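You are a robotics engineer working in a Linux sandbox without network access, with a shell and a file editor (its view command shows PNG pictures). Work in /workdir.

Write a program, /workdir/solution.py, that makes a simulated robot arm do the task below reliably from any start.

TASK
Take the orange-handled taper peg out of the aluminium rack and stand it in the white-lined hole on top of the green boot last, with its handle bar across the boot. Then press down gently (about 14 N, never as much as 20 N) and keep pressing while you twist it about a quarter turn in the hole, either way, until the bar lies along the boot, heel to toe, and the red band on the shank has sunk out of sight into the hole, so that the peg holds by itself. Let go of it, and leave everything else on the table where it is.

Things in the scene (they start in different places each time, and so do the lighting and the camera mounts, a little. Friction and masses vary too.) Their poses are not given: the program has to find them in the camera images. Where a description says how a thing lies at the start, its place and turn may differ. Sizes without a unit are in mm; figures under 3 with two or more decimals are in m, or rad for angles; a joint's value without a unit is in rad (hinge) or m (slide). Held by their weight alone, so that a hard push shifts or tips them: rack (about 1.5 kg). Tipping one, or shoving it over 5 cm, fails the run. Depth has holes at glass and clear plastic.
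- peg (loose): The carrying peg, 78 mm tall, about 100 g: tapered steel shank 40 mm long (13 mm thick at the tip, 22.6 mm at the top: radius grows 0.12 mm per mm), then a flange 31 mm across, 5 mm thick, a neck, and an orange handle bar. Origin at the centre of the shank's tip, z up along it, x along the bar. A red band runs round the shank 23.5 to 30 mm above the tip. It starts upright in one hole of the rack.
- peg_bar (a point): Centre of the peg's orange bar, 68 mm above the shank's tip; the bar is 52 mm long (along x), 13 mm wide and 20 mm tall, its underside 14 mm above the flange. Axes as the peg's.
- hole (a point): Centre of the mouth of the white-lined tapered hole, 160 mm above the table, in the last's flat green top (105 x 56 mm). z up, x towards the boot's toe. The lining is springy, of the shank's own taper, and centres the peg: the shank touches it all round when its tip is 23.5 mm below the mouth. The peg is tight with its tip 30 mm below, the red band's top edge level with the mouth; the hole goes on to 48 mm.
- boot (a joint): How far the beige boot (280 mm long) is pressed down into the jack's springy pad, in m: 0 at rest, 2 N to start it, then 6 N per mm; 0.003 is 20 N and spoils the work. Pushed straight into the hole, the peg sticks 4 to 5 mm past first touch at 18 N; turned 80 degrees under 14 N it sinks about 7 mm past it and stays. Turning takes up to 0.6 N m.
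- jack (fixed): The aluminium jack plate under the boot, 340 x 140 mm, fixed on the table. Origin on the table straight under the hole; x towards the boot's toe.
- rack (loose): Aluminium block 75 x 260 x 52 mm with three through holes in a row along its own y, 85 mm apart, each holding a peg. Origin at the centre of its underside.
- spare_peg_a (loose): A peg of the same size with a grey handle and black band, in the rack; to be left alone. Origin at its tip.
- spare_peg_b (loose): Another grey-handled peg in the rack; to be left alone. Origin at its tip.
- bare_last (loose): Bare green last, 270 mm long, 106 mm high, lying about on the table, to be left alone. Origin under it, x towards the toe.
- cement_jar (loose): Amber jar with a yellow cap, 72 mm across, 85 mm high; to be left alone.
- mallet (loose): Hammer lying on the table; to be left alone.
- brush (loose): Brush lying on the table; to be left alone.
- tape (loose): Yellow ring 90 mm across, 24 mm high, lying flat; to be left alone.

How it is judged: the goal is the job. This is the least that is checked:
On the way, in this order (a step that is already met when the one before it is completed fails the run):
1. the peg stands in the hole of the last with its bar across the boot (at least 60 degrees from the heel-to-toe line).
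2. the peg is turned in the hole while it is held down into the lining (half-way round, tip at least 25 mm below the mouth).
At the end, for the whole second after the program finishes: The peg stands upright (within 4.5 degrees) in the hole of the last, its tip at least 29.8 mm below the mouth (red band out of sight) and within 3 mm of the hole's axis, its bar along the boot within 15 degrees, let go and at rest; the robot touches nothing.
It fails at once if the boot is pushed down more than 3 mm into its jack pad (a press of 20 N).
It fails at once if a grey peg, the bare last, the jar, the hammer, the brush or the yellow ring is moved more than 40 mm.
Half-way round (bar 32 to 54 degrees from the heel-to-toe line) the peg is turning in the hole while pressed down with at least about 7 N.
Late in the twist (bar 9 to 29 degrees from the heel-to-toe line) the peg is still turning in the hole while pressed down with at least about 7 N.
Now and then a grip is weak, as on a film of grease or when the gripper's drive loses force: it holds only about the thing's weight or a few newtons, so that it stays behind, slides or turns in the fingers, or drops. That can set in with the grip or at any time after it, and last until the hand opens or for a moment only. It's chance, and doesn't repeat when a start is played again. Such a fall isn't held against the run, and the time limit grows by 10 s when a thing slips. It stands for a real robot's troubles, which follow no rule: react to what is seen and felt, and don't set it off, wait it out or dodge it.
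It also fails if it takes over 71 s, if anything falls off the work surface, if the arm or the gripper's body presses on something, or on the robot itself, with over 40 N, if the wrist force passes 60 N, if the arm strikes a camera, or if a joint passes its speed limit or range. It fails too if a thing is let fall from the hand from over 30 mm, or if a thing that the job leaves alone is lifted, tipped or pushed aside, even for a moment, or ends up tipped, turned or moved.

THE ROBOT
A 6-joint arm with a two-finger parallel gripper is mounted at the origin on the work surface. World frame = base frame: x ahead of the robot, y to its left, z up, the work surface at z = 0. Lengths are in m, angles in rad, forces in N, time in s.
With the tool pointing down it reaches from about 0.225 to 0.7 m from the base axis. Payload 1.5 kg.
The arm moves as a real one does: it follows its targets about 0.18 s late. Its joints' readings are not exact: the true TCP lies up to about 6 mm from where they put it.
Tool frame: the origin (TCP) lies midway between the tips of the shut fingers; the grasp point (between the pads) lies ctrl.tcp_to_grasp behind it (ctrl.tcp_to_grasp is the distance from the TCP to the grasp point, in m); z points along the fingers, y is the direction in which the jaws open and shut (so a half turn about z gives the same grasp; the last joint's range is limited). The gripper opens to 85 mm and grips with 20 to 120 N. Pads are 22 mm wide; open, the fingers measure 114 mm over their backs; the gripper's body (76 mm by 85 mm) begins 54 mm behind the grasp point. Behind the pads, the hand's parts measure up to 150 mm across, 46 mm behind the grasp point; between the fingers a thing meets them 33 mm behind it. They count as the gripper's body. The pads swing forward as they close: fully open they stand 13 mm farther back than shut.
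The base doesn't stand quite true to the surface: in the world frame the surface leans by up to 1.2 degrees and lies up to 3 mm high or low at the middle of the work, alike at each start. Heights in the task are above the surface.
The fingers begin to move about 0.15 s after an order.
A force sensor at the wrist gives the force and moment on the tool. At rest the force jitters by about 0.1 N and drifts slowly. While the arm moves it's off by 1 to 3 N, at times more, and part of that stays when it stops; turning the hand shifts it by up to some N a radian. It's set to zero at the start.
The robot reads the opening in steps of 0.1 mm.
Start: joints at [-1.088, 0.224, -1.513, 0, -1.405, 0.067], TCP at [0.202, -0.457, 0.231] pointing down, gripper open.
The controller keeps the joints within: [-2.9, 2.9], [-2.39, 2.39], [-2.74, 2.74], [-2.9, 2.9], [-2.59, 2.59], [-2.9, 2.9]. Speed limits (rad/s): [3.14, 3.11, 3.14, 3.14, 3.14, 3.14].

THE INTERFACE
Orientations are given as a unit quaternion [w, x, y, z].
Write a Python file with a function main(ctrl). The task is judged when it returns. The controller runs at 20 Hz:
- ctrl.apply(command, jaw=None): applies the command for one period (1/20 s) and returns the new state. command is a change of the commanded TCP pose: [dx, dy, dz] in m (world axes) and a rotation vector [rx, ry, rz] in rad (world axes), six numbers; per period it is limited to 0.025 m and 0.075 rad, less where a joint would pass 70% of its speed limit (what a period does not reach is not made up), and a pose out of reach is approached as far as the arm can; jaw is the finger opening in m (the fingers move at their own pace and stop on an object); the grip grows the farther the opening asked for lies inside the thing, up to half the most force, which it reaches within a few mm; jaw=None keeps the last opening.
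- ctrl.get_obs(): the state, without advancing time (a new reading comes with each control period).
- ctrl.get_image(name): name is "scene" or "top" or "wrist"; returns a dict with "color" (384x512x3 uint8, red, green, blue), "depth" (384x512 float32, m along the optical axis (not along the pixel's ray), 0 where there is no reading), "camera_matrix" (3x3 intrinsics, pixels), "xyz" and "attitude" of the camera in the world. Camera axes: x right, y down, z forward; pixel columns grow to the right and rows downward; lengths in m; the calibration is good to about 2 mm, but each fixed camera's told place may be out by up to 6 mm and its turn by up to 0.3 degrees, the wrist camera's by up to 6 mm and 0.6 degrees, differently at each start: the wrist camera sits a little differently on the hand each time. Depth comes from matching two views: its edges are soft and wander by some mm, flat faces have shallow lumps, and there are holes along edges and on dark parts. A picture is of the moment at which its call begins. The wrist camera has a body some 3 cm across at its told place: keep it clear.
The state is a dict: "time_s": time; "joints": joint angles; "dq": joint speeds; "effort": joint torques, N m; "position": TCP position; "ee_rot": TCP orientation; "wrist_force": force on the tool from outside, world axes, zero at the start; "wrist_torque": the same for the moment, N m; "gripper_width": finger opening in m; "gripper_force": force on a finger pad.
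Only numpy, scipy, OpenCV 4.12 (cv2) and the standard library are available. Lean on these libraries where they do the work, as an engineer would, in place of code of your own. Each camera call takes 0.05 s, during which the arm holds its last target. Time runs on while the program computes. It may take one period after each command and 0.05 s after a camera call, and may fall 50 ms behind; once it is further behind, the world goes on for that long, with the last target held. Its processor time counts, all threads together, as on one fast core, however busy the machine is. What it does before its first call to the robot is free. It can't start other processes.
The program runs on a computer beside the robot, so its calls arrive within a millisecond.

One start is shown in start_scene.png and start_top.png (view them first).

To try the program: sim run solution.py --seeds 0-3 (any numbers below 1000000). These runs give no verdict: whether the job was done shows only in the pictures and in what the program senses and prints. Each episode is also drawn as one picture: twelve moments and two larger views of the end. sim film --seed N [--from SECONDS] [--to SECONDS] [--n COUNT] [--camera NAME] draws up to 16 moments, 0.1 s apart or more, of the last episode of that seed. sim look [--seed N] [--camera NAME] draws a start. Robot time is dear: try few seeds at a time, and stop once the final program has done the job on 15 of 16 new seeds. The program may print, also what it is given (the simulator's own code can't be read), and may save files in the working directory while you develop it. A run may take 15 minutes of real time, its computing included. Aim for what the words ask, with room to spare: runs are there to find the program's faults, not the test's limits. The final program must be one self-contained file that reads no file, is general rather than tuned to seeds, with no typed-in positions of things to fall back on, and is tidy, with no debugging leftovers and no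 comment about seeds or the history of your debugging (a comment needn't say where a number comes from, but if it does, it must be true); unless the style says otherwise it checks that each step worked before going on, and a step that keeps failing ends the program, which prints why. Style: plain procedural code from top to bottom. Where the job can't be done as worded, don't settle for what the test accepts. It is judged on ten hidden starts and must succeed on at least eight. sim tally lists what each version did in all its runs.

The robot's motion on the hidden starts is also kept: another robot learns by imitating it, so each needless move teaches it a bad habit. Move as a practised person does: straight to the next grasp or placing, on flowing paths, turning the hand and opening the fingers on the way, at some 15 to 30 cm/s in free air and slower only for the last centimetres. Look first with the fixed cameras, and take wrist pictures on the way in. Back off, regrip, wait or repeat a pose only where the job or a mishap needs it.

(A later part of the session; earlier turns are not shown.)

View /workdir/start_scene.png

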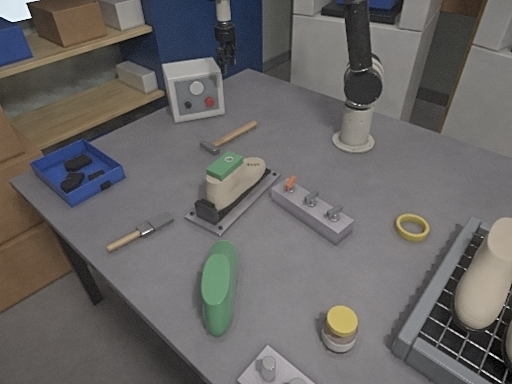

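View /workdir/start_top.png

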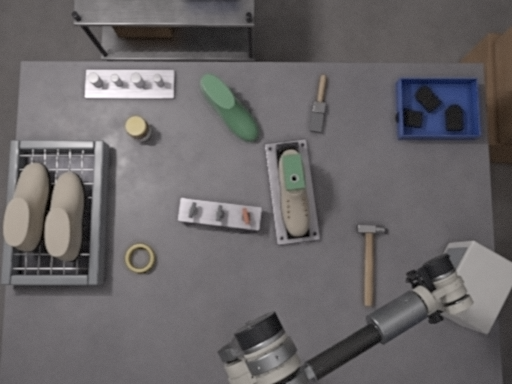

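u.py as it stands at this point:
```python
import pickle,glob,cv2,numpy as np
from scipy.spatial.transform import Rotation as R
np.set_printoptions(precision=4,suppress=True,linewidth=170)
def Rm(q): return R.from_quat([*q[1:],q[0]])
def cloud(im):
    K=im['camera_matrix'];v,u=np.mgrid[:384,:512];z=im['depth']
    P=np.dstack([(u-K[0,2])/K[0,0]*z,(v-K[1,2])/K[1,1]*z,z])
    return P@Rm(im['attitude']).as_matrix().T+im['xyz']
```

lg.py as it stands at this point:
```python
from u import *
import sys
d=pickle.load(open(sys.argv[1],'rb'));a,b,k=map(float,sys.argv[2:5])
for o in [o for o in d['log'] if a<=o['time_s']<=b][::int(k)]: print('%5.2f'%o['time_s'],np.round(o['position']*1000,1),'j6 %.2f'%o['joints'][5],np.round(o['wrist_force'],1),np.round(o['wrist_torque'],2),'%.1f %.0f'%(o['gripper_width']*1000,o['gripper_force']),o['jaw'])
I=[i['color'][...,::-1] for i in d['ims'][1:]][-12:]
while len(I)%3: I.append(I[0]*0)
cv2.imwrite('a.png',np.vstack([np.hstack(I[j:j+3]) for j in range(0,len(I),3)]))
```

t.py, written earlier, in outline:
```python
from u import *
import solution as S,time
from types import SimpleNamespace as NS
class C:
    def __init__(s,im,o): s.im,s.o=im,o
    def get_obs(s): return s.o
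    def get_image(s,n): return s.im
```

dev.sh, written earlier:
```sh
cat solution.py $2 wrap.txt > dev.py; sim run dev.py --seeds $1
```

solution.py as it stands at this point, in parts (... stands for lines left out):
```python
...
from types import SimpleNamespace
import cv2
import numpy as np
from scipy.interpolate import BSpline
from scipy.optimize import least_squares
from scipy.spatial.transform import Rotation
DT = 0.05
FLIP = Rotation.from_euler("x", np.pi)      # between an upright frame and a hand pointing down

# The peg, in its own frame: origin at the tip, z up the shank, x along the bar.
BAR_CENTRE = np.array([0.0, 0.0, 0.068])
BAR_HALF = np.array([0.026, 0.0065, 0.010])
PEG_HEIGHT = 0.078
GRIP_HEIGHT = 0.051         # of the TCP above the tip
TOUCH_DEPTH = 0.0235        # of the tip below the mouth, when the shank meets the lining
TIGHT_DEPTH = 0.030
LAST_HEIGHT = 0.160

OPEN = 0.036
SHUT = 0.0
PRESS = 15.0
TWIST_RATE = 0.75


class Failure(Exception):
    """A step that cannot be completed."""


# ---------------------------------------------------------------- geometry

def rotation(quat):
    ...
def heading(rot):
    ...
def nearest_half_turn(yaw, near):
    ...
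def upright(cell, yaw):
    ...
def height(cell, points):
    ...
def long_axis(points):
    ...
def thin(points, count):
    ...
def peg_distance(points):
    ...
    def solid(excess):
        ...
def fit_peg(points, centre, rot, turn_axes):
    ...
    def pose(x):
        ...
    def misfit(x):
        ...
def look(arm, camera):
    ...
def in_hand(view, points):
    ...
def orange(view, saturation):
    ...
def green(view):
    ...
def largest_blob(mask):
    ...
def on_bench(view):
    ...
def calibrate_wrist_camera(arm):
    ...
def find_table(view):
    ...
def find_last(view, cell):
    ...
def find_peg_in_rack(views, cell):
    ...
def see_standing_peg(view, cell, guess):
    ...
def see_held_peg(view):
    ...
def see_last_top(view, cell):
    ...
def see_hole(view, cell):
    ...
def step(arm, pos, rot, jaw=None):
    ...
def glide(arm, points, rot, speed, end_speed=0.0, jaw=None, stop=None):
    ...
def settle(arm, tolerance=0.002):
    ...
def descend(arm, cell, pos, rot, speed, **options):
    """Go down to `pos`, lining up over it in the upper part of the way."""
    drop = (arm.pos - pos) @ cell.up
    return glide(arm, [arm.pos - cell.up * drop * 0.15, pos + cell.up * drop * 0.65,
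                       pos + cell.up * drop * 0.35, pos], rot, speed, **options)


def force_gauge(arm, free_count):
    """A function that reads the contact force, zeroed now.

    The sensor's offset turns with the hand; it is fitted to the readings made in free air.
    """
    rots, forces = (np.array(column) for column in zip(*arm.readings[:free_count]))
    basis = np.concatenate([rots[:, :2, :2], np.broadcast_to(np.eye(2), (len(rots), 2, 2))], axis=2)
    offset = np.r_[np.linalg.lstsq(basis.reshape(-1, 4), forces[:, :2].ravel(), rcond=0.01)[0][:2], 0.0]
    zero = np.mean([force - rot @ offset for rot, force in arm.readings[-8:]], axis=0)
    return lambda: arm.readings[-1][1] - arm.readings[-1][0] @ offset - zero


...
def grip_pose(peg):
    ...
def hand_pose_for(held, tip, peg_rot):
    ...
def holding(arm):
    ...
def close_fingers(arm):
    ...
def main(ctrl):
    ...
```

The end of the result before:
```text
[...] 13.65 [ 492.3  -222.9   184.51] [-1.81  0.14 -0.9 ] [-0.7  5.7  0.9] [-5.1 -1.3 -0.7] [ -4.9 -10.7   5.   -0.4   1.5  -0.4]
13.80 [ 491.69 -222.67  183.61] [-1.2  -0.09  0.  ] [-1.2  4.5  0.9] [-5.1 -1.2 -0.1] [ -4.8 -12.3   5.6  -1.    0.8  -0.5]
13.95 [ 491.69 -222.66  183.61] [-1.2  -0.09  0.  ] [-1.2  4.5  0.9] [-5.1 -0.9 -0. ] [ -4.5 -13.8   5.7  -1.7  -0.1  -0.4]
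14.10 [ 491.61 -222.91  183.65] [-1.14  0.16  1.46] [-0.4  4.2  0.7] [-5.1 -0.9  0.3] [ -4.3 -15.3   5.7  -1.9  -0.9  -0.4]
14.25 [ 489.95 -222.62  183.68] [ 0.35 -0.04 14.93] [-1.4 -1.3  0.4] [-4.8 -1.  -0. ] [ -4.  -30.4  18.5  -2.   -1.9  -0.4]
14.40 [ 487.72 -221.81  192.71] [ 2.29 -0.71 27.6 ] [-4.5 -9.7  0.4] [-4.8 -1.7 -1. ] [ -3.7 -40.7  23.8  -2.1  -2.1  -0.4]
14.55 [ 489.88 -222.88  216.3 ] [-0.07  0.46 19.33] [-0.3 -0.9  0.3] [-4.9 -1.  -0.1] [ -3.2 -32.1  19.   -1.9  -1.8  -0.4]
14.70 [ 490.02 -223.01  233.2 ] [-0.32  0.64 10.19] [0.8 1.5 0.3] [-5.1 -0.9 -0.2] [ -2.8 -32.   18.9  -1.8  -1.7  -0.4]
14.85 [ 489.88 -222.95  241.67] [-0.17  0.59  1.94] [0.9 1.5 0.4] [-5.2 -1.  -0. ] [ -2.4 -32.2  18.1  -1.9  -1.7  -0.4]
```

```bash
cd /workdir; python3 - <<'E'
s=open('solution.py').read()
s=s[:s.index('def force_gauge')]
s=s.replace("GRIP_HEIGHT = 0.051 ","GRIP_HEIGHT = 0.050 ")
s+='''def force_gauge(arm, weight=0.0):
    """A function that reads the contact force, zeroed now, plus `weight` resting on the boot."""
    offset = arm.sensor_offset
    zero = np.median([force - rot @ offset for rot, force in arm.readings[-8:]], axis=0) - [0, 0, weight]
    return lambda: arm.readings[-1][1] - arm.readings[-1][0] @ offset - zero


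def fit_sensor_offset(arm):
    """The force sensor's sideways offset turns with the hand: fit it to the readings so far."""
    rots, forces = (np.array(column) for column in zip(*arm.readings))
    basis = np.concatenate([rots[:, :2, :2], np.broadcast_to(np.eye(2), (len(rots), 2, 2))], axis=2)
    solution = np.linalg.lstsq(basis.reshape(-1, 4), forces[:, :2].ravel(), rcond=0.01)[0]
    arm.sensor_offset = np.r_[solution[:2], 0.0]


def comply(arm, cell, held, force, sink, turn=0.0):
    """One period in the hole: sink, turn about the peg's axis and give way to sideways force."""
    side = force - cell.up * (force @ cell.up)
    size = max(np.linalg.norm(side), 1e-6)
    give = side / size * np.clip(0.0006 * (size - 1.0), 0.0, 0.004)
    spin = Rotation.from_rotvec(cell.up * turn)
    lever = arm.rot.apply(held.tip)
    step(arm, arm.pos + lever - spin.apply(lever) + (give - cell.up * sink) * DT, spin * arm.rot)


# ---------------------------------------------------------------- the job

def grip_pose(peg):
    return peg.tip + peg.rot.apply([0.0, 0.0, GRIP_HEIGHT]), peg.rot * FLIP


def hand_pose_for(held, tip, peg_rot):
    """Where the hand must be to bring the held peg to the given pose."""
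    rot = peg_rot * held.rot.inv()
    return tip - rot.apply(held.tip), rot


def tip_depth(arm, cell, held):
    """How far the held peg's tip is below where the mouth is with the boot at rest."""
    tip = arm.obs["position"] + rotation(arm.obs["ee_rot"]).apply(held.tip)
    return (cell.mouth - tip) @ cell.up


def holding(arm):
    return arm.obs["gripper_width"] > 0.008


def firm(arm):
    return holding(arm) and arm.obs["gripper_force"] > 25


def close_fingers(arm):
    for _ in range(20):
        step(arm, arm.pos, arm.rot, SHUT)
        if arm.obs["gripper_force"] > 40:
            break
    return firm(arm)


def open_fingers(arm, ease=(0.0, 0.0, 0.0)):
    """Open the fingers, moving by `ease` while they get going."""
    for i in range(15):
        step(arm, arm.pos + np.multiply(ease, 0.5 * (i < 2)), arm.rot, OPEN)
        if arm.obs["gripper_width"] > OPEN - 0.008:
            return
    raise Failure("the fingers do not open")


def survey(arm):
    calibrate_wrist_camera(arm)
    top = look(arm, "top")
    cell = find_table(top)
    find_last(top, cell)
    peg = find_peg_in_rack([top, look(arm, "scene")], cell)
    peg.rot = upright(cell, nearest_half_turn(heading(peg.rot), 0.0))
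    return cell, peg


def reach_over(arm, cell, peg):
    pos, rot = grip_pose(peg)
    over = pos + cell.up * 0.06
    cruise = over + cell.up * (0.235 - height(cell, over))
    glide(arm, [(arm.pos + cruise) / 2, cruise, over], rot, 0.3, 0.1, OPEN)


def reach_for_bar(arm, cell, guess):
    """With the open hand over or round the bar: look at it and bring the pads beside it."""
    for _ in range(3):
        peg = see_standing_peg(look(arm, "wrist"), cell, guess)
        if peg is not None:
            descend(arm, cell, *grip_pose(peg), 0.1)
            settle(arm, 0.003)
            return peg
        settle(arm)
    return None


def lift_out(arm, cell, peg):
    """Draw the peg from the rack. If the grip gives on the way, set it back and return False."""
    seat = arm.pos
    slack = lambda: not firm(arm)
    if (glide(arm, [seat + cell.up * 0.008], arm.rot, 0.04, 0.04, stop=slack)
            and glide(arm, [seat + cell.up * 0.05], arm.rot, 0.2, 0.2, stop=slack)):
        return True
    force = force_gauge(arm)
    arm.speed = 0.0
    glide(arm, [seat], arm.rot, 0.06, stop=lambda: force() @ cell.up > 12)
    return False


def carry(arm, cell):
    """Bring the peg over the hole, bar across the boot. False if it is lost on the way."""
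    across = nearest_half_turn(cell.boot_yaw + np.pi / 2, heading(arm.rot))
    over = cell.mouth + cell.up * (GRIP_HEIGHT + 0.04)
    rise = (over - arm.pos) @ cell.up
    return glide(arm, [arm.pos + cell.up * rise * 0.4, arm.pos + cell.up * (rise + 0.02), over + cell.up * 0.04, over],
                 upright(cell, across) * FLIP, 0.3, 0.05, stop=lambda: not holding(arm))


def stand_in_hole(arm, cell):
    """From over the hole, lower the peg into it. Gives its pose in the hand and the force gauge."""
    fit_sensor_offset(arm)
    for _ in range(TRIES):
        view = look(arm, "wrist")
        held = see_held_peg(view)
        if not holding(arm):
            return None, None
        if held is None or not see_hole(view, cell):
            glide(arm, [arm.pos + cell.up * 0.012], arm.rot, 0.1)
            settle(arm)
            continue
        across = nearest_half_turn(cell.boot_yaw + np.pi / 2, heading(arm.rot * held.rot))
        descend(arm, cell, *hand_pose_for(held, cell.mouth + cell.up * 0.002, upright(cell, across)),
                0.06, end_speed=0.025, stop=lambda: not holding(arm))
        force = force_gauge(arm)
        while holding(arm) and force() @ cell.up < 3.5:
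            if tip_depth(arm, cell, held) > TOUCH_DEPTH - 0.006:
                return held, force
            comply(arm, cell, held, force(), 0.025)
        if not holding(arm):
            return None, None
        if tip_depth(arm, cell, held) > 0.008:
            return held, force
        print("The tip met the rim; lifting to look again.")
        step(arm, arm.pos + cell.up * 0.012, arm.rot)
        glide(arm, [arm.pos + cell.up * 0.04], arm.rot, 0.15)
        settle(arm)
    raise Failure("the peg does not find the hole")


def press_and_turn(arm, cell, held, force, angle, press):
    """Turn the peg by `angle`, but only while it is pressed home. False if the grip gives."""
    rate, push, pressed, rest = 0.0, 0.0, False, 0
    for _ in range(240):
        push = force() @ cell.up
        if not firm(arm) or tip_depth(arm, cell, held) - push / BOOT_STIFFNESS > TIGHT_DEPTH + 0.005:
            return False
        pressed = push > press - (6.0 if pressed else 3.0)
        rate = min(TWIST_RATE, rate + 0.12, np.sqrt(2.5 * abs(angle)), abs(angle) / DT) if pressed else 0.0
        turn = np.sign(angle) * rate * DT
        angle -= turn
        sink = min(0.0008 * (press - push) + 0.0008 * rate, 0.01)
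        if push > press + 2.5:
            sink = -0.01
        comply(arm, cell, held, force(), sink, turn)
        TRACE("%.2f d %.2f left %.0f" % (arm.obs["time_s"], tip_depth(arm, cell, held) * 1e3, np.degrees(angle)), force().round(1), "%.1f %.0f" % (arm.obs["gripper_width"] * 1e3, arm.obs["gripper_force"]))
        rest += abs(angle) < 1e-6
        if rest > 5:
            return True
    raise Failure("the press does not build up")


def twist_tight(arm, cell, held, force):
    """Twist until the bar is along the boot and the band has sunk. False if the grip gives."""
    along = nearest_half_turn(cell.boot_yaw, np.arctan2(cell.mouth[1], cell.mouth[0]))
    press = PRESS
    for _ in range(TRIES):
        angle = along - heading(arm.rot * held.rot)
        if not press_and_turn(arm, cell, held, force, angle, press):
            return False
        view = look(arm, "wrist")
        seen, top = see_held_peg(view), see_last_top(view, cell)
        if seen is None or top is None:
            return True         # the look after letting go decides
        held = seen
        depth = top.level - (view.hand_pos + view.hand_rot.apply(held.tip)) @ cell.up
        TRACE("held depth", depth, "boot", cell.mouth @ cell.up - top.level, held.tip)
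        if depth > TIGHT_DEPTH + 0.0002:
            return True
        print(f"The tip is only {depth * 1000:.1f} mm deep; working it in.")
        press = PRESS + 1.2
        if not press_and_turn(arm, cell, held, force, -np.copysign(0.5, angle), press):
            return False
    raise Failure("the red band does not sink into the hole")


def is_tight(arm, cell):
    """Whether the wrist camera sees the peg sunk in the hole with its bar along the boot."""
    view = look(arm, "wrist")
    guess = SimpleNamespace(tip=cell.mouth - cell.up * TIGHT_DEPTH, rot=upright(cell, cell.boot_yaw))
    peg, top = see_standing_peg(view, cell, guess), see_last_top(view, cell)
    if peg is None or top is None:
        return False
    depth, skew = top.level - peg.tip @ cell.up, np.degrees(nearest_half_turn(heading(peg.rot) - cell.boot_yaw, 0))
    print(f"Tip {depth * 1000:.1f} mm below the mouth, bar {abs(skew):.0f} degrees off the boot's line.")
    return depth > TIGHT_DEPTH and abs(skew) < 10


def do_job(arm):
    cell, peg = survey(arm)
    reach_over(arm, cell, peg)
    in_hole = False
    for _ in range(2 * TRIES):
        peg = reach_for_bar(arm, cell, peg)
        if peg is None:
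            raise Failure("the peg is lost")
        force = force_gauge(arm, PEG_WEIGHT)
        if not close_fingers(arm) or not (in_hole or lift_out(arm, cell, peg)):
            print("The grip is weak; taking hold again.")
            open_fingers(arm)
            continue
        if in_hole:
            held = SimpleNamespace(tip=np.array([0.0, 0.0, GRIP_HEIGHT]), rot=FLIP)
        else:
            held, force = stand_in_hole(arm, cell) if carry(arm, cell) else (None, None)
            if held is None:
                raise Failure("the peg fell")
            in_hole = True
        twisted = twist_tight(arm, cell, held, force)
        open_fingers(arm, cell.up * max(0.0, force() @ cell.up) / BOOT_STIFFNESS)
        if twisted and is_tight(arm, cell):
            glide(arm, [arm.pos + cell.up * 0.07], arm.rot, 0.2)
            return
        print("The peg is not tight yet; taking hold again.")
        peg = SimpleNamespace(tip=cell.mouth - cell.up * TOUCH_DEPTH, rot=arm.rot * FLIP)
    raise Failure("the grip keeps failing")


def main(ctrl):
    obs = ctrl.get_obs()
    arm = SimpleNamespace(ctrl=ctrl, obs=obs, pos=np.array(obs["position"]), rot=rotation(obs["ee_rot"]),
                          speed=0.0, camera_shift=np.zeros(3), sensor_offset=np.zeros(3), readings=[])
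    try:
        do_job(arm)
        print("Done.")
    except Failure as reason:
        print(f"Stopped: {reason}.")
'''
s=s.replace("TWIST_RATE = 0.75\n","TWIST_RATE = 0.75\nTRIES = 3\n").replace("LAST_HEIGHT = 0.160\n","PEG_WEIGHT = 1.0\nLAST_HEIGHT = 0.160\nBOOT_STIFFNESS = 6000.0\n")
open('solution.py','w').write(s)
w=open('wrap.txt').read()
w=w.replace("_main = main\n","_main = main\n_n=[0]\ndef TRACE(*a):\n    _n[0]+=1\n    if 'left' not in a[0] or _n[0]%VERB==0: print(*a)\nVERB=4\n")
open('wrap.txt','w').write(w)
E
bash dev.sh 1-4
```

```text
seed 1: ran (18.5 s)
  peaks (forces smoothed over 0.04 s; joint_speed as a share of its limit): {'wrist_N': 15.89, 'joint_speed': 0.3}
  printed:
    9.90 d 22.48 left 90 [-0.5 -0.1 -0. ] 12.1 60
    10.10 d 24.58 left 90 [-1.4  0.1  2.2] 12.1 60
    10.30 d 26.16 left 90 [-2.4  0.7  6.3] 12.1 61
    10.50 d 27.35 left 90 [-3.   1.3  9.9] 12.1 61
    10.70 d 28.08 left 90 [-3.1  1.4 12. ] 12.1 61
    10.90 d 28.64 left 87 [-2.8  1.4 13.5] 12.1 62
    11.10 d 29.16 left 78 [-3.1  0.7 13.3] 12.1 62
    11.30 d 29.61 left 70 [-3.2 -0.1 13.4] 12.1 62
    11.50 d 30.04 left 61 [-1.8  0.7 13.2] 12.1 62
    11.70 d 30.40 left 53 [-2.8 -0.5 12.9] 12.1 62
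    11.90 d 30.74 left 44 [-2.6 -0.6 14.4] 12.1 62
    12.10 d 31.01 left 36 [-1.   0.4 13.5] 12.1 62
    12.30 d 31.23 left 27 [-1.5 -0.7 14.5] 12.1 62
    12.50 d 31.47 left 18 [-2.  -0.8 14.6] 12.1 62
    12.70 d 31.69 left 10 [-1.6 -1.  14.7] 12.1 62
    12.90 d 31.86 left 3 [-1.2 -1.3 14.1] 12.1 62
    13.10 d 31.91 left 0 [-1.4  0.2 13.7] 12.1 62
    13.30 d 32.01 left 0 [-0.6  0.3 14.6] 12.1 63
    held depth 0.029989631771784486 boot 0.0021822449108002406 [0.0012 0.     0.0512]
    The tip is only 30.0 mm deep; working it in.
    13.50 d 32.18 left -28 [-0.8  0.2 15.3] 12.1 63
    13.70 d 32.24 left -23 [-0.8  0.3 15.1] 12.1 62
    13.90 d 32.37 left -15 [-1.1 -0.3 15.6] 12.1 62
    14.10 d 32.54 left -7 [-0.2  0.6 15.9] 12.1 62
    14.30 d 32.72 left -2 [-0.5  1.6 15.8] 12.1 62
    14.50 d 32.81 left 0 [-0.3  1.7 15.1] 12.1 62
    14.70 d 32.81 left 0 [-0.4  1.2 15.4] 12.1 62
    14.90 d 32.81 left 27 [-0.4  0.8 15.4] 12.1 62
    15.10 d 32.84 left 19 [-0.3  1.1 16.5] 12.1 63
    15.30 d 33.15 left 11 [-0.8  1.2 16.2] 12.1 63
    15.50 d 33.16 left 4 [ 0.2  1.  15.4] 12.1 63
    15.70 d 33.18 left 0 [-1.7  0.1 14.9] 12.1 62
    15.90 d 33.29 left 0 [-1.1  1.  15.6] 12.1 63
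    held depth 0.030955835399424758 boot 0.0024585572370950937 [0.001  0.     0.0512]
    Tip 30.9 mm below the mouth, bar 2 degrees off the boot's line.
    Done.
    d/r_226922577.pkl
seed 2: ran (17.95 s)
  peaks (forces smoothed over 0.04 s; joint_speed as a share of its limit): {'wrist_N': 16.05, 'joint_speed': 0.24}
  printed:
    9.35 d 22.23 left 90 [1.7 1.6 1.3] 11.8 65
    9.55 d 24.35 left 90 [2.1 2.5 2.7] 11.8 65
    9.75 d 26.13 left 90 [2.1 3.4 6.9] 11.8 65
    9.95 d 27.32 left 90 [ 0.8  4.  10.1] 11.8 66
    10.15 d 28.02 left 90 [ 0.3  4.1 12.2] 11.8 66
    10.35 d 28.43 left 87 [ 0.2  4.2 13. ] 11.8 67
    10.55 d 28.92 left 78 [ 0.5  4.1 13. ] 11.8 67
    10.75 d 29.46 left 70 [ 0.7  4.1 13.6] 11.8 67
    10.95 d 29.97 left 61 [ 0.9  4.  14. ] 11.8 67
    11.15 d 30.38 left 53 [ 0.5  4.2 14.2] 11.8 67
    11.35 d 30.75 left 44 [ 0.3  4.  14.5] 11.8 67
    11.55 d 31.05 left 36 [ 0.4  2.3 15.4] 11.8 67
    11.75 d 31.29 left 27 [ 0.9  2.1 15.4] 11.8 67
    11.95 d 31.47 left 18 [ 0.4  1.4 15.5] 11.8 67
    12.15 d 31.61 left 10 [ 1.   1.9 14. ] 11.8 67
    12.35 d 31.78 left 3 [ 1.   1.6 14.5] 11.8 67
    12.55 d 31.80 left 0 [-0.1  1.3 13.9] 11.8 67
    12.75 d 31.80 left 0 [ 0.7  2.5 13.9] 11.8 67
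    held depth 0.02980449418462383 boot 0.0019454264170176983 [0.0008 0.     0.0548]
    The tip is only 29.8 mm deep; working it in.
    12.95 d 31.96 left -28 [ 0.3  2.1 15.1] 11.8 67
    13.15 d 32.08 left -23 [ 0.3  2.4 15.8] 11.8 67
    13.35 d 32.18 left -15 [-0.5 -0.6 15.2] 11.8 67
    13.55 d 32.18 left -7 [-0.9 -1.2 14.8] 11.8 67
    13.75 d 32.34 left -2 [-1.4 -1.9 14.7] 11.8 67
    13.95 d 32.48 left 0 [-1.2 -1.6 15.4] 11.8 67
    14.15 d 32.52 left 0 [-1.9  0.  15.3] 11.8 67
    14.35 d 32.61 left 27 [-1.  -0.2 15.8] 11.8 67
    14.55 d 32.82 left 19 [-1.6 -0.8 16.5] 11.8 67
    14.75 d 32.95 left 11 [-0.8 -0.9 17. ] 11.8 67
    14.95 d 33.06 left 4 [-0.7 -0.6 16.3] 11.8 67
    15.15 d 33.07 left 0 [-1.1 -0.5 16.3] 11.8 67
    15.35 d 33.08 left 0 [-1.8  0.5 15.9] 11.8 67
    held depth 0.0307661770434913 boot 0.002323727172736101 [0.0008 0.     0.0548]
    Tip 30.7 mm below the mouth, bar 1 degrees off the boot's line.
    Done.
    d/r_226925355.pkl
seed 3: ran (17.55 s)
  peaks (forces smoothed over 0.04 s; joint_speed as a share of its limit): {'wrist_N': 15.95, 'joint_speed': 0.24}
  printed:
    9.00 d 22.40 left 90 [-2.4 -1.3  2.1] 12.1 60
    9.20 d 24.61 left 90 [-4.3 -1.3  3.5] 12.1 60
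    9.40 d 26.29 left 90 [-5.3 -1.3  6.8] 12.1 61
    9.60 d 27.39 left 90 [-5.2 -1.  10.1] 12.1 61
    9.80 d 28.20 left 90 [-4.8 -0.8 12.6] 12.1 62
    10.00 d 28.83 left 85 [-4.2 -0.9 13.7] 12.1 62
    10.20 d 29.43 left 76 [-4.1 -1.6 14.1] 12.1 62
    10.40 d 29.96 left 68 [-3.7 -1.4 14.1] 12.1 62
    10.60 d 30.42 left 59 [-3.  -2.7 14.3] 12.1 62
    10.80 d 30.80 left 51 [-2.5 -1.9 14.7] 12.1 62
    11.00 d 31.10 left 42 [-1.   0.2 14.9] 12.1 62
    11.20 d 31.30 left 33 [-1.3  1.  14.8] 12.1 62
    11.40 d 31.40 left 25 [-1.6  0.4 13.4] 12.1 62
    11.60 d 31.72 left 16 [-1.   0.8 14.3] 12.1 62
    11.80 d 31.88 left 8 [-0.9  1.8 13.8] 12.1 62
    12.00 d 32.00 left 2 [-0.5  1.6 13.9] 12.1 62
    12.20 d 32.09 left 0 [-0.9  2.3 14.2] 12.1 62
    12.40 d 32.09 left 0 [-1.   1.5 14.2] 12.1 62
    held depth 0.03007036188701892 boot 0.002136768587092025 [0.0013 0.     0.0513]
    The tip is only 30.1 mm deep; working it in.
    12.60 d 32.26 left -28 [-0.7  1.9 14.9] 12.1 62
    12.80 d 32.58 left -21 [-0.8  1.8 16.3] 12.1 62
    13.00 d 32.79 left -13 [-0.9  1.9 16.5] 12.1 62
    13.20 d 32.95 left -5 [ 0.2  1.9 16.4] 12.1 62
    13.40 d 33.07 left -1 [ 0.2  3.  16.6] 12.1 62
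    13.60 d 33.08 left 0 [ 0.3  1.8 15.1] 12.1 62
    13.80 d 33.08 left 0 [-0.5  1.1 15.8] 12.1 62
    14.00 d 33.08 left 25 [-0.4  1.3 15.8] 12.1 62
    14.20 d 33.34 left 17 [ 0.6  3.4 16.5] 12.1 63
    14.40 d 33.35 left 9 [-0.2  1.4 16. ] 12.1 62
    14.60 d 33.36 left 3 [ 0.1  1.7 15.3] 12.1 62
    14.80 d 33.37 left 0 [-0.2  0.9 14.9] 12.1 62
    15.00 d 33.56 left 0 [-0.6  1.1 15.8] 12.1 62
    held depth 0.031021190171004243 boot 0.0025159140126801427 [0.0013 0.     0.0512]
    Tip 31.0 mm below the mouth, bar 1 degrees off the boot's line.
    Done.
    d/r_226922672.pkl
seed 4: ran (17.15 s)
  peaks (forces smoothed over 0.04 s; joint_speed as a share of its limit): {'wrist_N': 16.28, 'joint_speed': 0.24}
  printed:
    8.60 d 22.46 left 90 [-0.8 -0.6  0.2] 12.1 60
    8.80 d 24.44 left 90 [-2.3 -1.7  2.8] 12.1 60
    9.00 d 26.06 left 90 [-3.6 -1.6  6.9] 12.1 61
    9.20 d 27.14 left 90 [-4.2 -1.3 10.3] 12.1 61
    9.40 d 27.87 left 90 [-4.3 -1.3 12.4] 12.1 62
    9.60 d 28.46 left 85 [-3.9 -1.7 13.7] 12.1 62
    9.80 d 28.99 left 76 [-3.8 -3.9 14. ] 12.1 62
    10.00 d 29.44 left 68 [-4.7 -5.2 13.8] 12.1 62
    10.20 d 29.88 left 59 [-4.1 -5.  14. ] 12.1 62
    10.40 d 30.26 left 51 [-3.3 -3.9 13.8] 12.1 62
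    10.60 d 30.60 left 42 [-2.8 -3.  14.1] 12.1 62
    10.80 d 30.87 left 33 [-1.9 -2.9 14.6] 12.1 62
    11.00 d 31.11 left 25 [-1.6 -2.1 14.7] 12.1 62
    11.20 d 31.32 left 16 [-1.5 -2.  14.3] 12.1 62
    11.40 d 31.50 left 8 [-1.5 -2.1 14. ] 12.1 62
    11.60 d 31.67 left 2 [-1.2 -2.2 14. ] 12.1 63
    11.80 d 31.74 left 0 [-1.  -1.6 14.3] 12.1 63
    12.00 d 31.75 left 0 [-1.1 -1.1 14.1] 12.1 63
    held depth 0.02985244844181456 boot 0.0019144876558226387 [0.0019 0.     0.051 ]
    The tip is only 29.9 mm deep; working it in.
    12.20 d 31.77 left -28 [-0.8 -0.7 14.1] 12.1 63
    12.40 d 32.10 left -21 [-0.8 -1.  16.2] 12.1 62
    12.60 d 32.22 left -13 [-1.  -0.1 16.1] 12.1 62
    12.80 d 32.38 left -5 [ 0.1  0.4 15.6] 12.1 62
    13.00 d 32.55 left -1 [ 1.3  2.6 16.2] 12.1 62
    13.20 d 32.56 left 0 [ 1.1  2.8 15.8] 12.1 62
    13.40 d 32.56 left 0 [ 0.8  2.5 15.7] 12.1 62
    13.60 d 32.56 left 25 [ 0.8  2.5 15.6] 12.1 62
    13.80 d 32.90 left 17 [ 0.6  2.4 16.8] 12.1 63
    14.00 d 32.91 left 9 [ 0.2  0.7 16.5] 12.1 63
    14.20 d 32.92 left 3 [-0.5 -1.1 15.7] 12.1 63
    14.40 d 32.93 left 0 [-1.2 -2.5 15.2] 12.1 63
    14.60 d 33.14 left 0 [-0.5 -0.8 16.3] 12.1 63
    held depth 0.030817553758041433 boot 0.0022766770670765157 [0.0014 0.     0.0509]
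    Tip 30.9 mm below the mouth, bar 1 degrees off the boot's line.
    Done.
    d/r_226920595.pkl
seed 1 drawn, picture: /workdir/pics/film_14_1.png
seed 2 drawn, picture: /workdir/pics/film_14_2.png
seed 3 drawn, picture: /workdir/pics/film_14_3.png
seed 4 drawn, picture: /workdir/pics/film_14_4.png
4 run
```

```bash
cd /workdir; cat > side.txt <<'E'
PRESS=13.0
TIGHT_DEPTH=0.026
_dj=do_job
_sv=survey
def survey(arm):
    global CELL
    CELL,p=_sv(arm);return CELL,p
def do_job(arm):
    _dj(arm);c=CELL
    r=arm.rot*Rotation.from_euler('z',0)
    r=upright(c,heading(arm.rot)+np.pi/2)*FLIP
    glide(arm,[c.mouth+c.up*0.15],r,0.1)
    r=r*Rotation.from_euler('y',-0.95)
    glide(arm,[c.mouth+c.up*0.09+r.apply([-0.03,0.02,-0.03]),c.mouth+c.up*0.02+r.apply([-0.0,0.02,-0.06])],r,0.1,jaw=0.085);settle(arm,0)
    v=look(arm,'wrist')
    import pickle;pickle.dump((vars(v),vars(c)),open('d/side.pkl','wb'))
E
bash dev.sh 0 side.txt | tail -8
```

```text
    12.25 d 31.16 left 0 [-2.5 -0.2 12.3] 12.1 62
    12.45 d 31.38 left 0 [-1.6 -0.8 13.5] 12.1 62
    held depth 0.029465221041948028 boot 0.0018853251972208163 [0.0018 0.     0.0511]
    Tip 29.4 mm below the mouth, bar 1 degrees off the boot's line.
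    Done.
    d/r_226994686.pkl
seed 0 drawn, picture: /workdir/pics/film_15_0.png
1 run
```

```bash
cd /workdir; cat > v.py <<'E'
from u import *
v,c=pickle.load(open('d/side.pkl','rb'));print(v['eye']-c['mouth'])
im=cv2.cvtColor(v['hsv'],cv2.COLOR_HSV2BGR)
d=v['points']-c['mouth'];m=np.linalg.norm(d,axis=2)<.015;y,x=[int(a.mean()) for a in np.nonzero(m)]
cv2.imwrite('a.png',np.hstack([cv2.resize(im,None,fx=1.875,fy=1.875),cv2.resize(im[y-45:y+45,x-45:x+45],None,fx=8,fy=8,interpolation=cv2.INTER_CUBIC)]))
print(np.linalg.norm(v['eye']-c['mouth'])/374)
E
python3 v.py
```

View /workdir/a.png

```text
[0.0731 0.196  0.0678]
0.0005880839688383066
```

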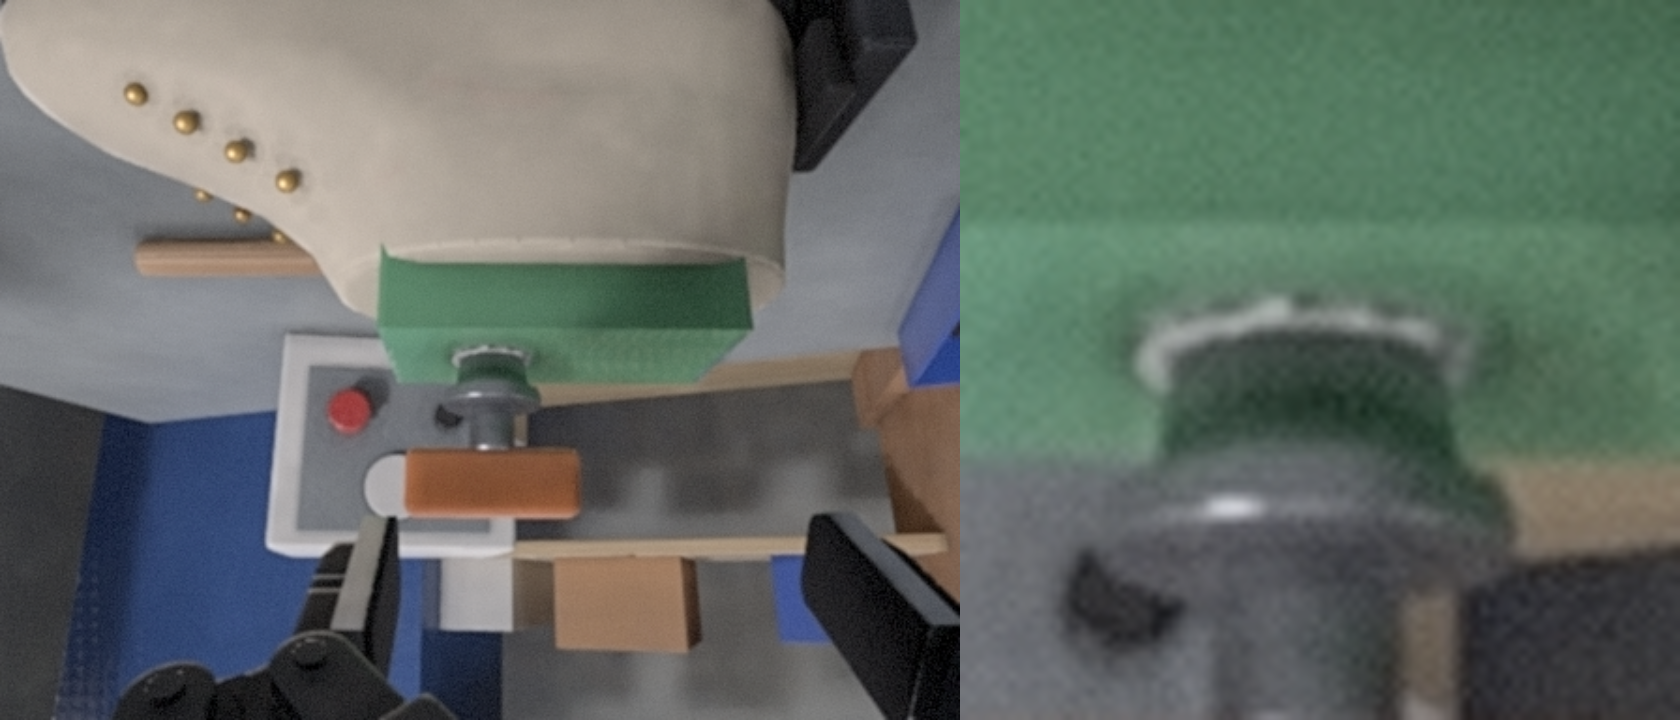

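```bash
cd /workdir; cat > v.py <<'E'
from u import *
from scipy.optimize import least_squares
L=pickle.load(open('d/r_226994686.pkl','rb'))['log']
q=np.array([o['joints'] for o in L]);P=np.array([o['position'] for o in L]);Rs=R.from_quat(np.roll([o['ee_rot'] for o in L],-1,1))
import itertools
for s4,s5,s6 in itertools.product((1,-1),repeat=3):
  for o6 in (0,np.pi):
    F=R.from_euler('ZY',np.c_[q[:,0],q[:,1]-q[:,2]])*R.from_euler('ZYZ',np.c_[s4*q[:,3],s5*q[:,4],s6*q[:,5]+o6])
    e=(F.inv()*Rs).magnitude().max()
    if e<.1: print(s4,s5,s6,o6,e)
def f(x):
    r=x[0]*np.sin(q[:,1])+x[1]*np.sin(q[:,1]-q[:,2]);z=x[2]+x[0]*np.cos(q[:,1])+x[1]*np.cos(q[:,1]-q[:,2])
    return (np.c_[r*np.cos(q[:,0]),r*np.sin(q[:,0]),z]+x[3]*Rs.apply([0,0,1])-P).ravel()
r=least_squares(f,[.35,.42,.24,.29]);print(r.x,abs(r.fun).max(),q[-1])
E
python3 v.py
sed -i 's/^PRESS = 15.0/PRESS = 15.8/; s/sink = min(0.0008 \* (press - push) + 0.0008 \* rate, 0.01)/sink = min((0.0008 + 0.0005 * rate) * (press - push) + 0.001 * rate, 0.01)/; s/press = PRESS + 1.2/press = PRESS + 0.8/; s/push > press + 2.5/push > press + 2.0/' solution.py
cat > stand.txt <<'E'
def do_job(arm):
    cell,peg=survey(arm);reach_over(arm,cell,peg);peg=reach_for_bar(arm,cell,peg);close_fingers(arm);lift_out(arm,cell,peg)
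    s=np.array([.42,-.03,0]);s[2]-=height(cell,s);u=cell.up
    glide(arm,[arm.pos+u*.1,s+u*.25,s+u*.06],arm.rot*Rotation.from_euler('y',.06),.25);settle(arm,0);f=force_gauge(arm)
    glide(arm,[s+u*.04],arm.rot,.01,stop=lambda:f()[2]>2);open_fingers(arm);glide(arm,[arm.pos+u*.06],arm.rot,.1);settle(arm,0)
    p=see_standing_peg(look(arm,'wrist'),cell,SimpleNamespace(tip=s,rot=arm.rot*FLIP));print('standing',p and height(cell,p.tip))
    if p is None: return
    reach_for_bar(arm,cell,p);close_fingers(arm);lift_out(arm,cell,p)
    glide(arm,[arm.pos+u*.15+[0,.08,0]],arm.rot,.25);glide(arm,[arm.pos+[0,-.09,0]],arm.rot,.3,.3,jaw=OPEN);settle(arm,0);settle(arm,0)
    for n in ('wrist','top','scene'): look(arm,n)
    glide(arm,[arm.pos-u*.08],arm.rot,.2);look(arm,'wrist')
E
bash dev.sh 5-6 stand.txt
```

```text
1 -1 1 3.141592653589793 1.2267741286795816e-09
[0.37   0.4226 0.288  0.3459] 0.03356064270618285 [ 0.1069  0.6668 -1.3221 -0.8111 -1.6777 -0.9335]
seed 5: ran (16.2 s)
  peaks (forces smoothed over 0.04 s; joint_speed as a share of its limit): {'wrist_N': 17.07, 'joint_speed': 0.28}
  printed:
    standing 0.001417351868965907
    Done.
    d/r_227102168.pkl
seed 6: ran (17.9 s)
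  peaks (forces smoothed over 0.04 s; joint_speed as a share of its limit): {'wrist_N': 17.77, 'joint_speed': 0.29}
  printed:
    standing -0.0018275900893767938
    Done.
    d/r_227105440.pkl
seed 5 drawn, picture: /workdir/pics/film_17_5.png
seed 6 drawn, picture: /workdir/pics/film_17_6.png
2 run
```

```bash
cd /workdir; cat > v.py <<'E'
from u import *
L=pickle.load(open('d/r_226994686.pkl','rb'))['log']
q=np.array([o['joints'] for o in L]);P=np.array([o['position'] for o in L])
F1=R.from_euler('Z',q[:,0]);F2=F1*R.from_euler('Y',q[:,1]);F3=F2*R.from_euler('Y',-q[:,2]);F4=F3*R.from_euler('Z',q[:,3]);F5=F4*R.from_euler('Y',-q[:,4])
cols={'h':np.tile([0,0,1.],(len(q),1)),'1x':F1.apply([1,0,0]),'1y':F1.apply([0,1,0]),'2z':F2.apply([0,0,1]),'3z':F3.apply([0,0,1]),'3x':F3.apply([1,0,0]),'4x':F4.apply([1,0,0]),'4y':F4.apply([0,1,0]),'5z':F5.apply([0,0,1]),'5x':F5.apply([1,0,0])}
A=np.stack([c.ravel() for c in cols.values()],1);x=np.linalg.lstsq(A,P.ravel())[0];print(dict(zip(cols,x.round(4))),abs(A@x-P.ravel()).max())
I=[]
for f in ('d/r_227102168.pkl','d/r_227105440.pkl'):
    ims=pickle.load(open(f,'rb'))['ims'];I.append(np.hstack([i['color'][...,::-1] for i in ims[-4:]]))
cv2.imwrite('a.png',np.vstack(I))
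E
python3 v.py
```

View /workdir/a.png

```text
{'h': np.float64(0.2616), '1x': np.float64(0.0), '1y': np.float64(0.0126), '2z': np.float64(0.3573), '3z': np.float64(0.4255), '3x': np.float64(-0.0), '4x': np.float64(0.0), '4y': np.float64(-0.0459), '5z': np.float64(0.3083), '5x': np.float64(0.0)} 4.163336342344337e-16
```

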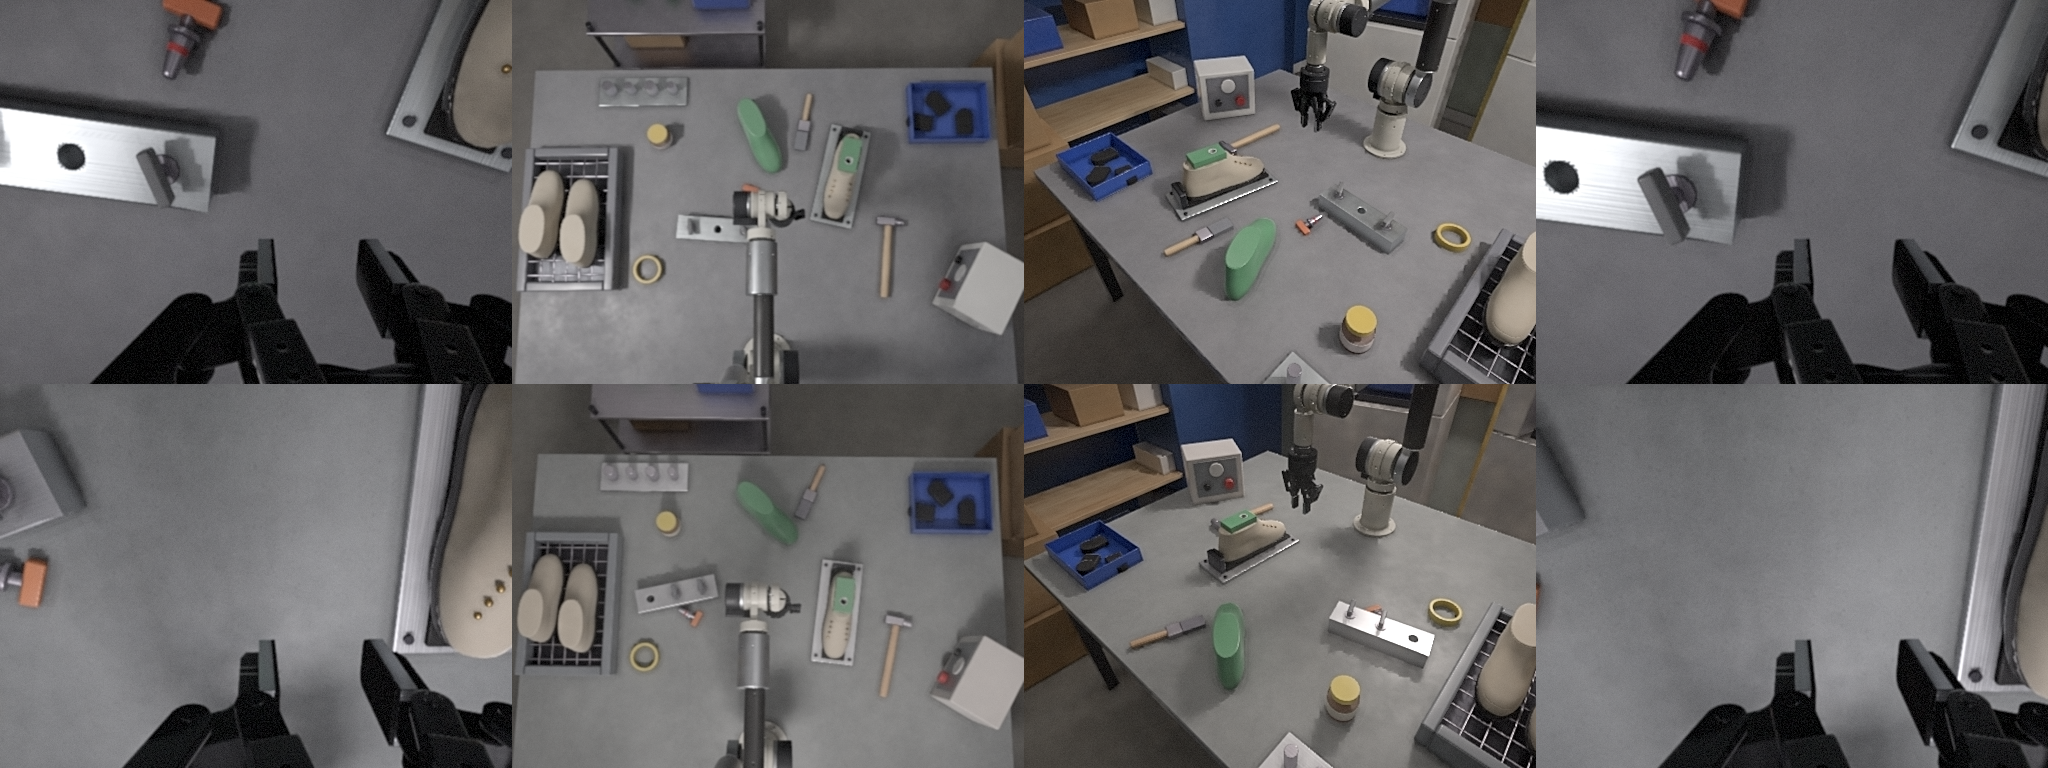

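```bash
cd /workdir; python3 lg.py d/r_226925355.pkl 3.5 8.4 2; cat > v.py <<'E'
from t import *
for f in sorted(glob.glob('d/r_*.pkl')):
    I=pickle.load(open(f,'rb'))['ims']
    for im in I[1:3]:
        v=S.look(arm(im,im['obs']),'top');m=(S.orange(v,70)&S.on_bench(v)).astype('u1');lab=cv2.cvtColor(im['color'],cv2.COLOR_RGB2LAB)
        k,l,s,c=cv2.connectedComponentsWithStats(m)
        print(f[-8:],im['name'],[(int(s[i,4]),np.median(v.hsv[l==i],0).astype(int).tolist(),round(float(np.median(v.points[l==i][:,2])),3),round(float(np.ptp(v.points[l==i],axis=0).max()),3)) for i in range(1,k) if s[i,4]>10])
E
python3 v.py
```

```text
 3.50 [596.8 244.4 140.4] j6 1.45 [ 0.2  0.2 -0.3] [ 0.02  0.   -0.02] 36.0 0 None
 3.60 [599.2 245.7 132.8] j6 1.45 [ 0.1 -0.1  0.4] [0.01 0.02 0.01] 36.0 0 None
 3.70 [602.7 247.2 126.8] j6 1.45 [ 0.4 -0.1  0.9] [ 0.01 -0.    0.01] 36.0 0 None
 3.80 [602.8 247.1 116.5] j6 1.46 [0.2 0.6 1. ] [ 0.01  0.02 -0.02] 36.0 0 None
 3.90 [601.9 246.7 104.7] j6 1.46 [-0.1  0.4  0.4] [-0.    0.02 -0.01] 36.0 0 None
 4.00 [601.9 245.7  94. ] j6 1.47 [0.5 0.6 0.1] [0.01 0.01 0.01] 36.0 0 None
 4.10 [602.3 244.5  83.7] j6 1.48 [ 0.3 -0.3  0. ] [ 0.    0.01 -0.  ] 36.0 0 None
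 4.20 [602.5 243.6  74.6] j6 1.49 [-0.3  0.4  0.2] [0.01 0.   0.  ] 36.0 0 None
 4.30 [602.7 242.8  68.1] j6 1.49 [ 0.5  0.1 -0.3] [0.   0.02 0.02] 36.0 0 None
 4.40 [602.8 242.6  65.4] j6 1.49 [0.4 0.1 0. ] [ 0.01  0.01 -0.01] 36.0 0 0.0
 4.50 [603.1 242.7  65. ] j6 1.49 [0.4 0.5 0.4] [ 0.01  0.01 -0.01] 36.0 0 0.0
 4.60 [603.2 242.7  64.9] j6 1.49 [0.4 0.3 0.4] [0.02 0.01 0.  ] 22.8 0 0.0
 4.70 [603.3 242.7  65. ] j6 1.49 [-0.1  0.   8.2] [0.01 0.05 0.01] 12.1 62 0.0
 4.80 [603.3 242.7  65. ] j6 1.49 [-0.1  0.   6.7] [0.02 0.05 0.  ] 12.1 61 None
 4.90 [603.3 242.7  65. ] j6 1.49 [-0.2  0.   6.6] [ 0.    0.04 -0.01] 12.1 61 None
 5.00 [603.3 242.7  65. ] j6 1.49 [1.7 0.9 5.3] [ 0.18 -0.31  0.  ] 12.1 61 None
 5.10 [601.9 242.1  65.6] j6 1.49 [ 3.9  2.1 -2.7] [ 0.47 -0.64  0.01] 12.1 60 None
 5.20 [600.  241.1  73.3] j6 1.49 [ 0.4  0.3 -2.7] [ 0.09 -0.07  0.01] 12.1 60 None
 5.30 [600.7 241.4  89.5] j6 1.49 [-0.1  0.3 -2.2] [-0.   -0.01 -0.  ] 12.1 60 None
 5.40 [601.8 241.9 109.7] j6 1.49 [ 0.   0.9 -1.2] [ 0.03 -0.01  0.01] 13.1 12 None
 5.50 [601.3 241.6 132.7] j6 1.50 [-0.8  0.  -1.9] [ 0.03 -0.01 -0.  ] 11.8 64 None
 5.60 [599.7 239.2 159.6] j6 1.51 [ 0.2  1.5 -0.8] [ 0.06 -0.02  0.01] 11.8 64 None
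 5.70 [596.  231.1 186.8] j6 1.53 [ 0.9  0.8 -0.6] [ 0.07 -0.04  0.02] 11.8 64 None
 5.80 [591.6 217.  213.6] j6 1.55 [ 1.   0.7 -0.3] [ 0.08 -0.05 -0.  ] 11.8 64 None
 5.90 [583.  196.5 233.4] j6 1.57 [ 0.5 -0.6 -0.3] [ 0.04 -0.01  0.02] 11.8 65 None
 6.00 [572.1 172.3 247.3] j6 1.60 [-0.1 -0.4 -1. ] [0.03 0.01 0.01] 11.8 65 None
 6.10 [560.8 146.5 257.9] j6 1.63 [-0.5 -0.1 -1.2] [0.02 0.01 0.01] 11.8 65 None
 6.20 [549.1 119.8 266. ] j6 1.66 [ 0.4  0.2 -1.3] [0. 0. 0.] 11.8 65 None
 6.30 [537.2  92.8 272.4] j6 1.69 [ 0.6 -0.7 -1.1] [0.02 0.02 0.01] 11.8 65 None
 6.40 [525.2  65.4 277.5] j6 1.72 [-0.8 -0.9 -1.3] [0.   0.02 0.01] 11.8 65 None
 6.50 [513.2  37.9 281.5] j6 1.74 [-0.3 -1.  -0.6] [ 0.04 -0.   -0.  ] 11.8 65 None
 6.60 [501.1  10.3 284.7] j6 1.75 [-0.9 -1.8 -1.3] [ 0.02 -0.    0.01] 11.8 65 None
 6.70 [488.8 -17.4 286.9] j6 1.76 [ 0.  -0.1 -1.8] [0.03 0.   0.01] 11.8 65 None
 6.80 [476.5 -44.7 288.2] j6 1.76 [ 0.7 -0.3 -1.1] [0.02 0.01 0.04] 11.8 65 None
 6.90 [464.6 -69.7 288.4] j6 1.76 [-1.1 -1.2 -0.6] [0.03 0.   0.02] 11.8 65 None
 7.00 [453.3 -92.2 287.5] j6 1.74 [-0.6 -1.3 -0.8] [0.01 0.04 0.02] 11.8 65 None
 7.10 [ 444.5 -111.9  285.5] j6 1.72 [-0.8 -0.9 -0.5] [-0.01  0.    0.03] 11.8 65 None
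 7.20 [ 437.  -128.7  282.5] j6 1.70 [-1.  -1.3 -0.9] [-0.02  0.01  0.03] 11.8 65 None
 7.30 [ 431.  -142.2  278.2] j6 1.67 [-0.8 -1.5 -0.2] [-0.02  0.03  0.  ] 11.8 65 None
 7.40 [ 427.1 -151.3  271.5] j6 1.66 [-1.1 -1.3 -0.9] [-0.03  0.03  0.02] 11.8 65 None
 7.55 [ 424.  -156.4  262.6] j6 1.64 [-1.  -1.3 -0.9] [-0.    0.02  0.01] 11.8 65 None
 7.65 [ 423.8 -157.3  258.5] j6 1.64 [-0.9 -1.2 -0.7] [-0.   -0.01  0.02] 11.8 65 None
 7.75 [ 422.6 -157.9  252.7] j6 1.64 [-0.7 -0.9 -1.3] [0.01 0.   0.01] 11.8 65 None
 7.85 [ 421.  -158.5  246.5] j6 1.63 [-1.4 -1.4 -1.1] [0.02 0.   0.03] 11.8 65 None
 7.95 [ 420.1 -159.   240.8] j6 1.63 [-1.3 -1.2 -0.9] [ 0.03 -0.01  0.01] 11.8 65 None
 8.05 [ 419.8 -159.1  235.8] j6 1.63 [-0.8 -0.6 -0.6] [0.02 0.02 0.02] 11.8 65 None
 8.15 [ 419.9 -159.1  230.1] j6 1.63 [-0.8 -1.3 -0.6] [0.02 0.01 0.02] 11.8 65 None
 8.25 [ 419.7 -159.1  223.8] j6 1.62 [-0.9 -0.7 -1.1] [0.02 0.   0.02] 11.8 65 None
 8.35 [ 419.6 -159.1  219.4] j6 1.62 [-0.8 -0.8 -1. ] [ 0.02 -0.02  0.03] 11.8 65 None
2211.pkl top [(65, [9, 86, 187], 0.085, 0.041)]
2211.pkl scene [(123, [9, 99, 147], 0.08, 0.111)]
6880.pkl top [(65, [9, 85, 165], 0.085, 0.039), (287, [13, 73, 141], 0.024, 0.197)]
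6880.pkl scene [(111, [10, 100, 160], 0.087, 0.107)]
0595.pkl top [(57, [7, 87, 126], 0.083, 0.039)]
0595.pkl scene [(118, [7, 104, 110], 0.093, 0.057)]
2577.pkl top [(65, [9, 86, 187], 0.085, 0.041)]
2577.pkl scene [(123, [9, 99, 147], 0.08, 0.111)]
2672.pkl top [(43, [8, 83, 138], 0.074, 0.05)]
2672.pkl scene [(167, [10, 114, 164], 0.078, 0.119)]
5355.pkl top [(50, [8, 83, 153], 0.092, 0.032), (66, [13, 80, 117], 0.028, 0.077)]
5355.pkl scene [(200, [10, 112, 167], 0.078, 0.064)]
4686.pkl top [(65, [9, 85, 165], 0.085, 0.039), (287, [13, 73, 141], 0.024, 0.197)]
4686.pkl scene [(111, [10, 100, 160], 0.087, 0.107)]
2168.pkl top [(57, [7, 85, 154], 0.074, 0.044)]
2168.pkl scene [(98, [8, 100, 168], 0.08, 0.137)]
5440.pkl top [(61, [9, 84, 151], 0.08, 0.043)]
5440.pkl scene [(39, [8, 83, 115], 0.084, 0.042)]
```

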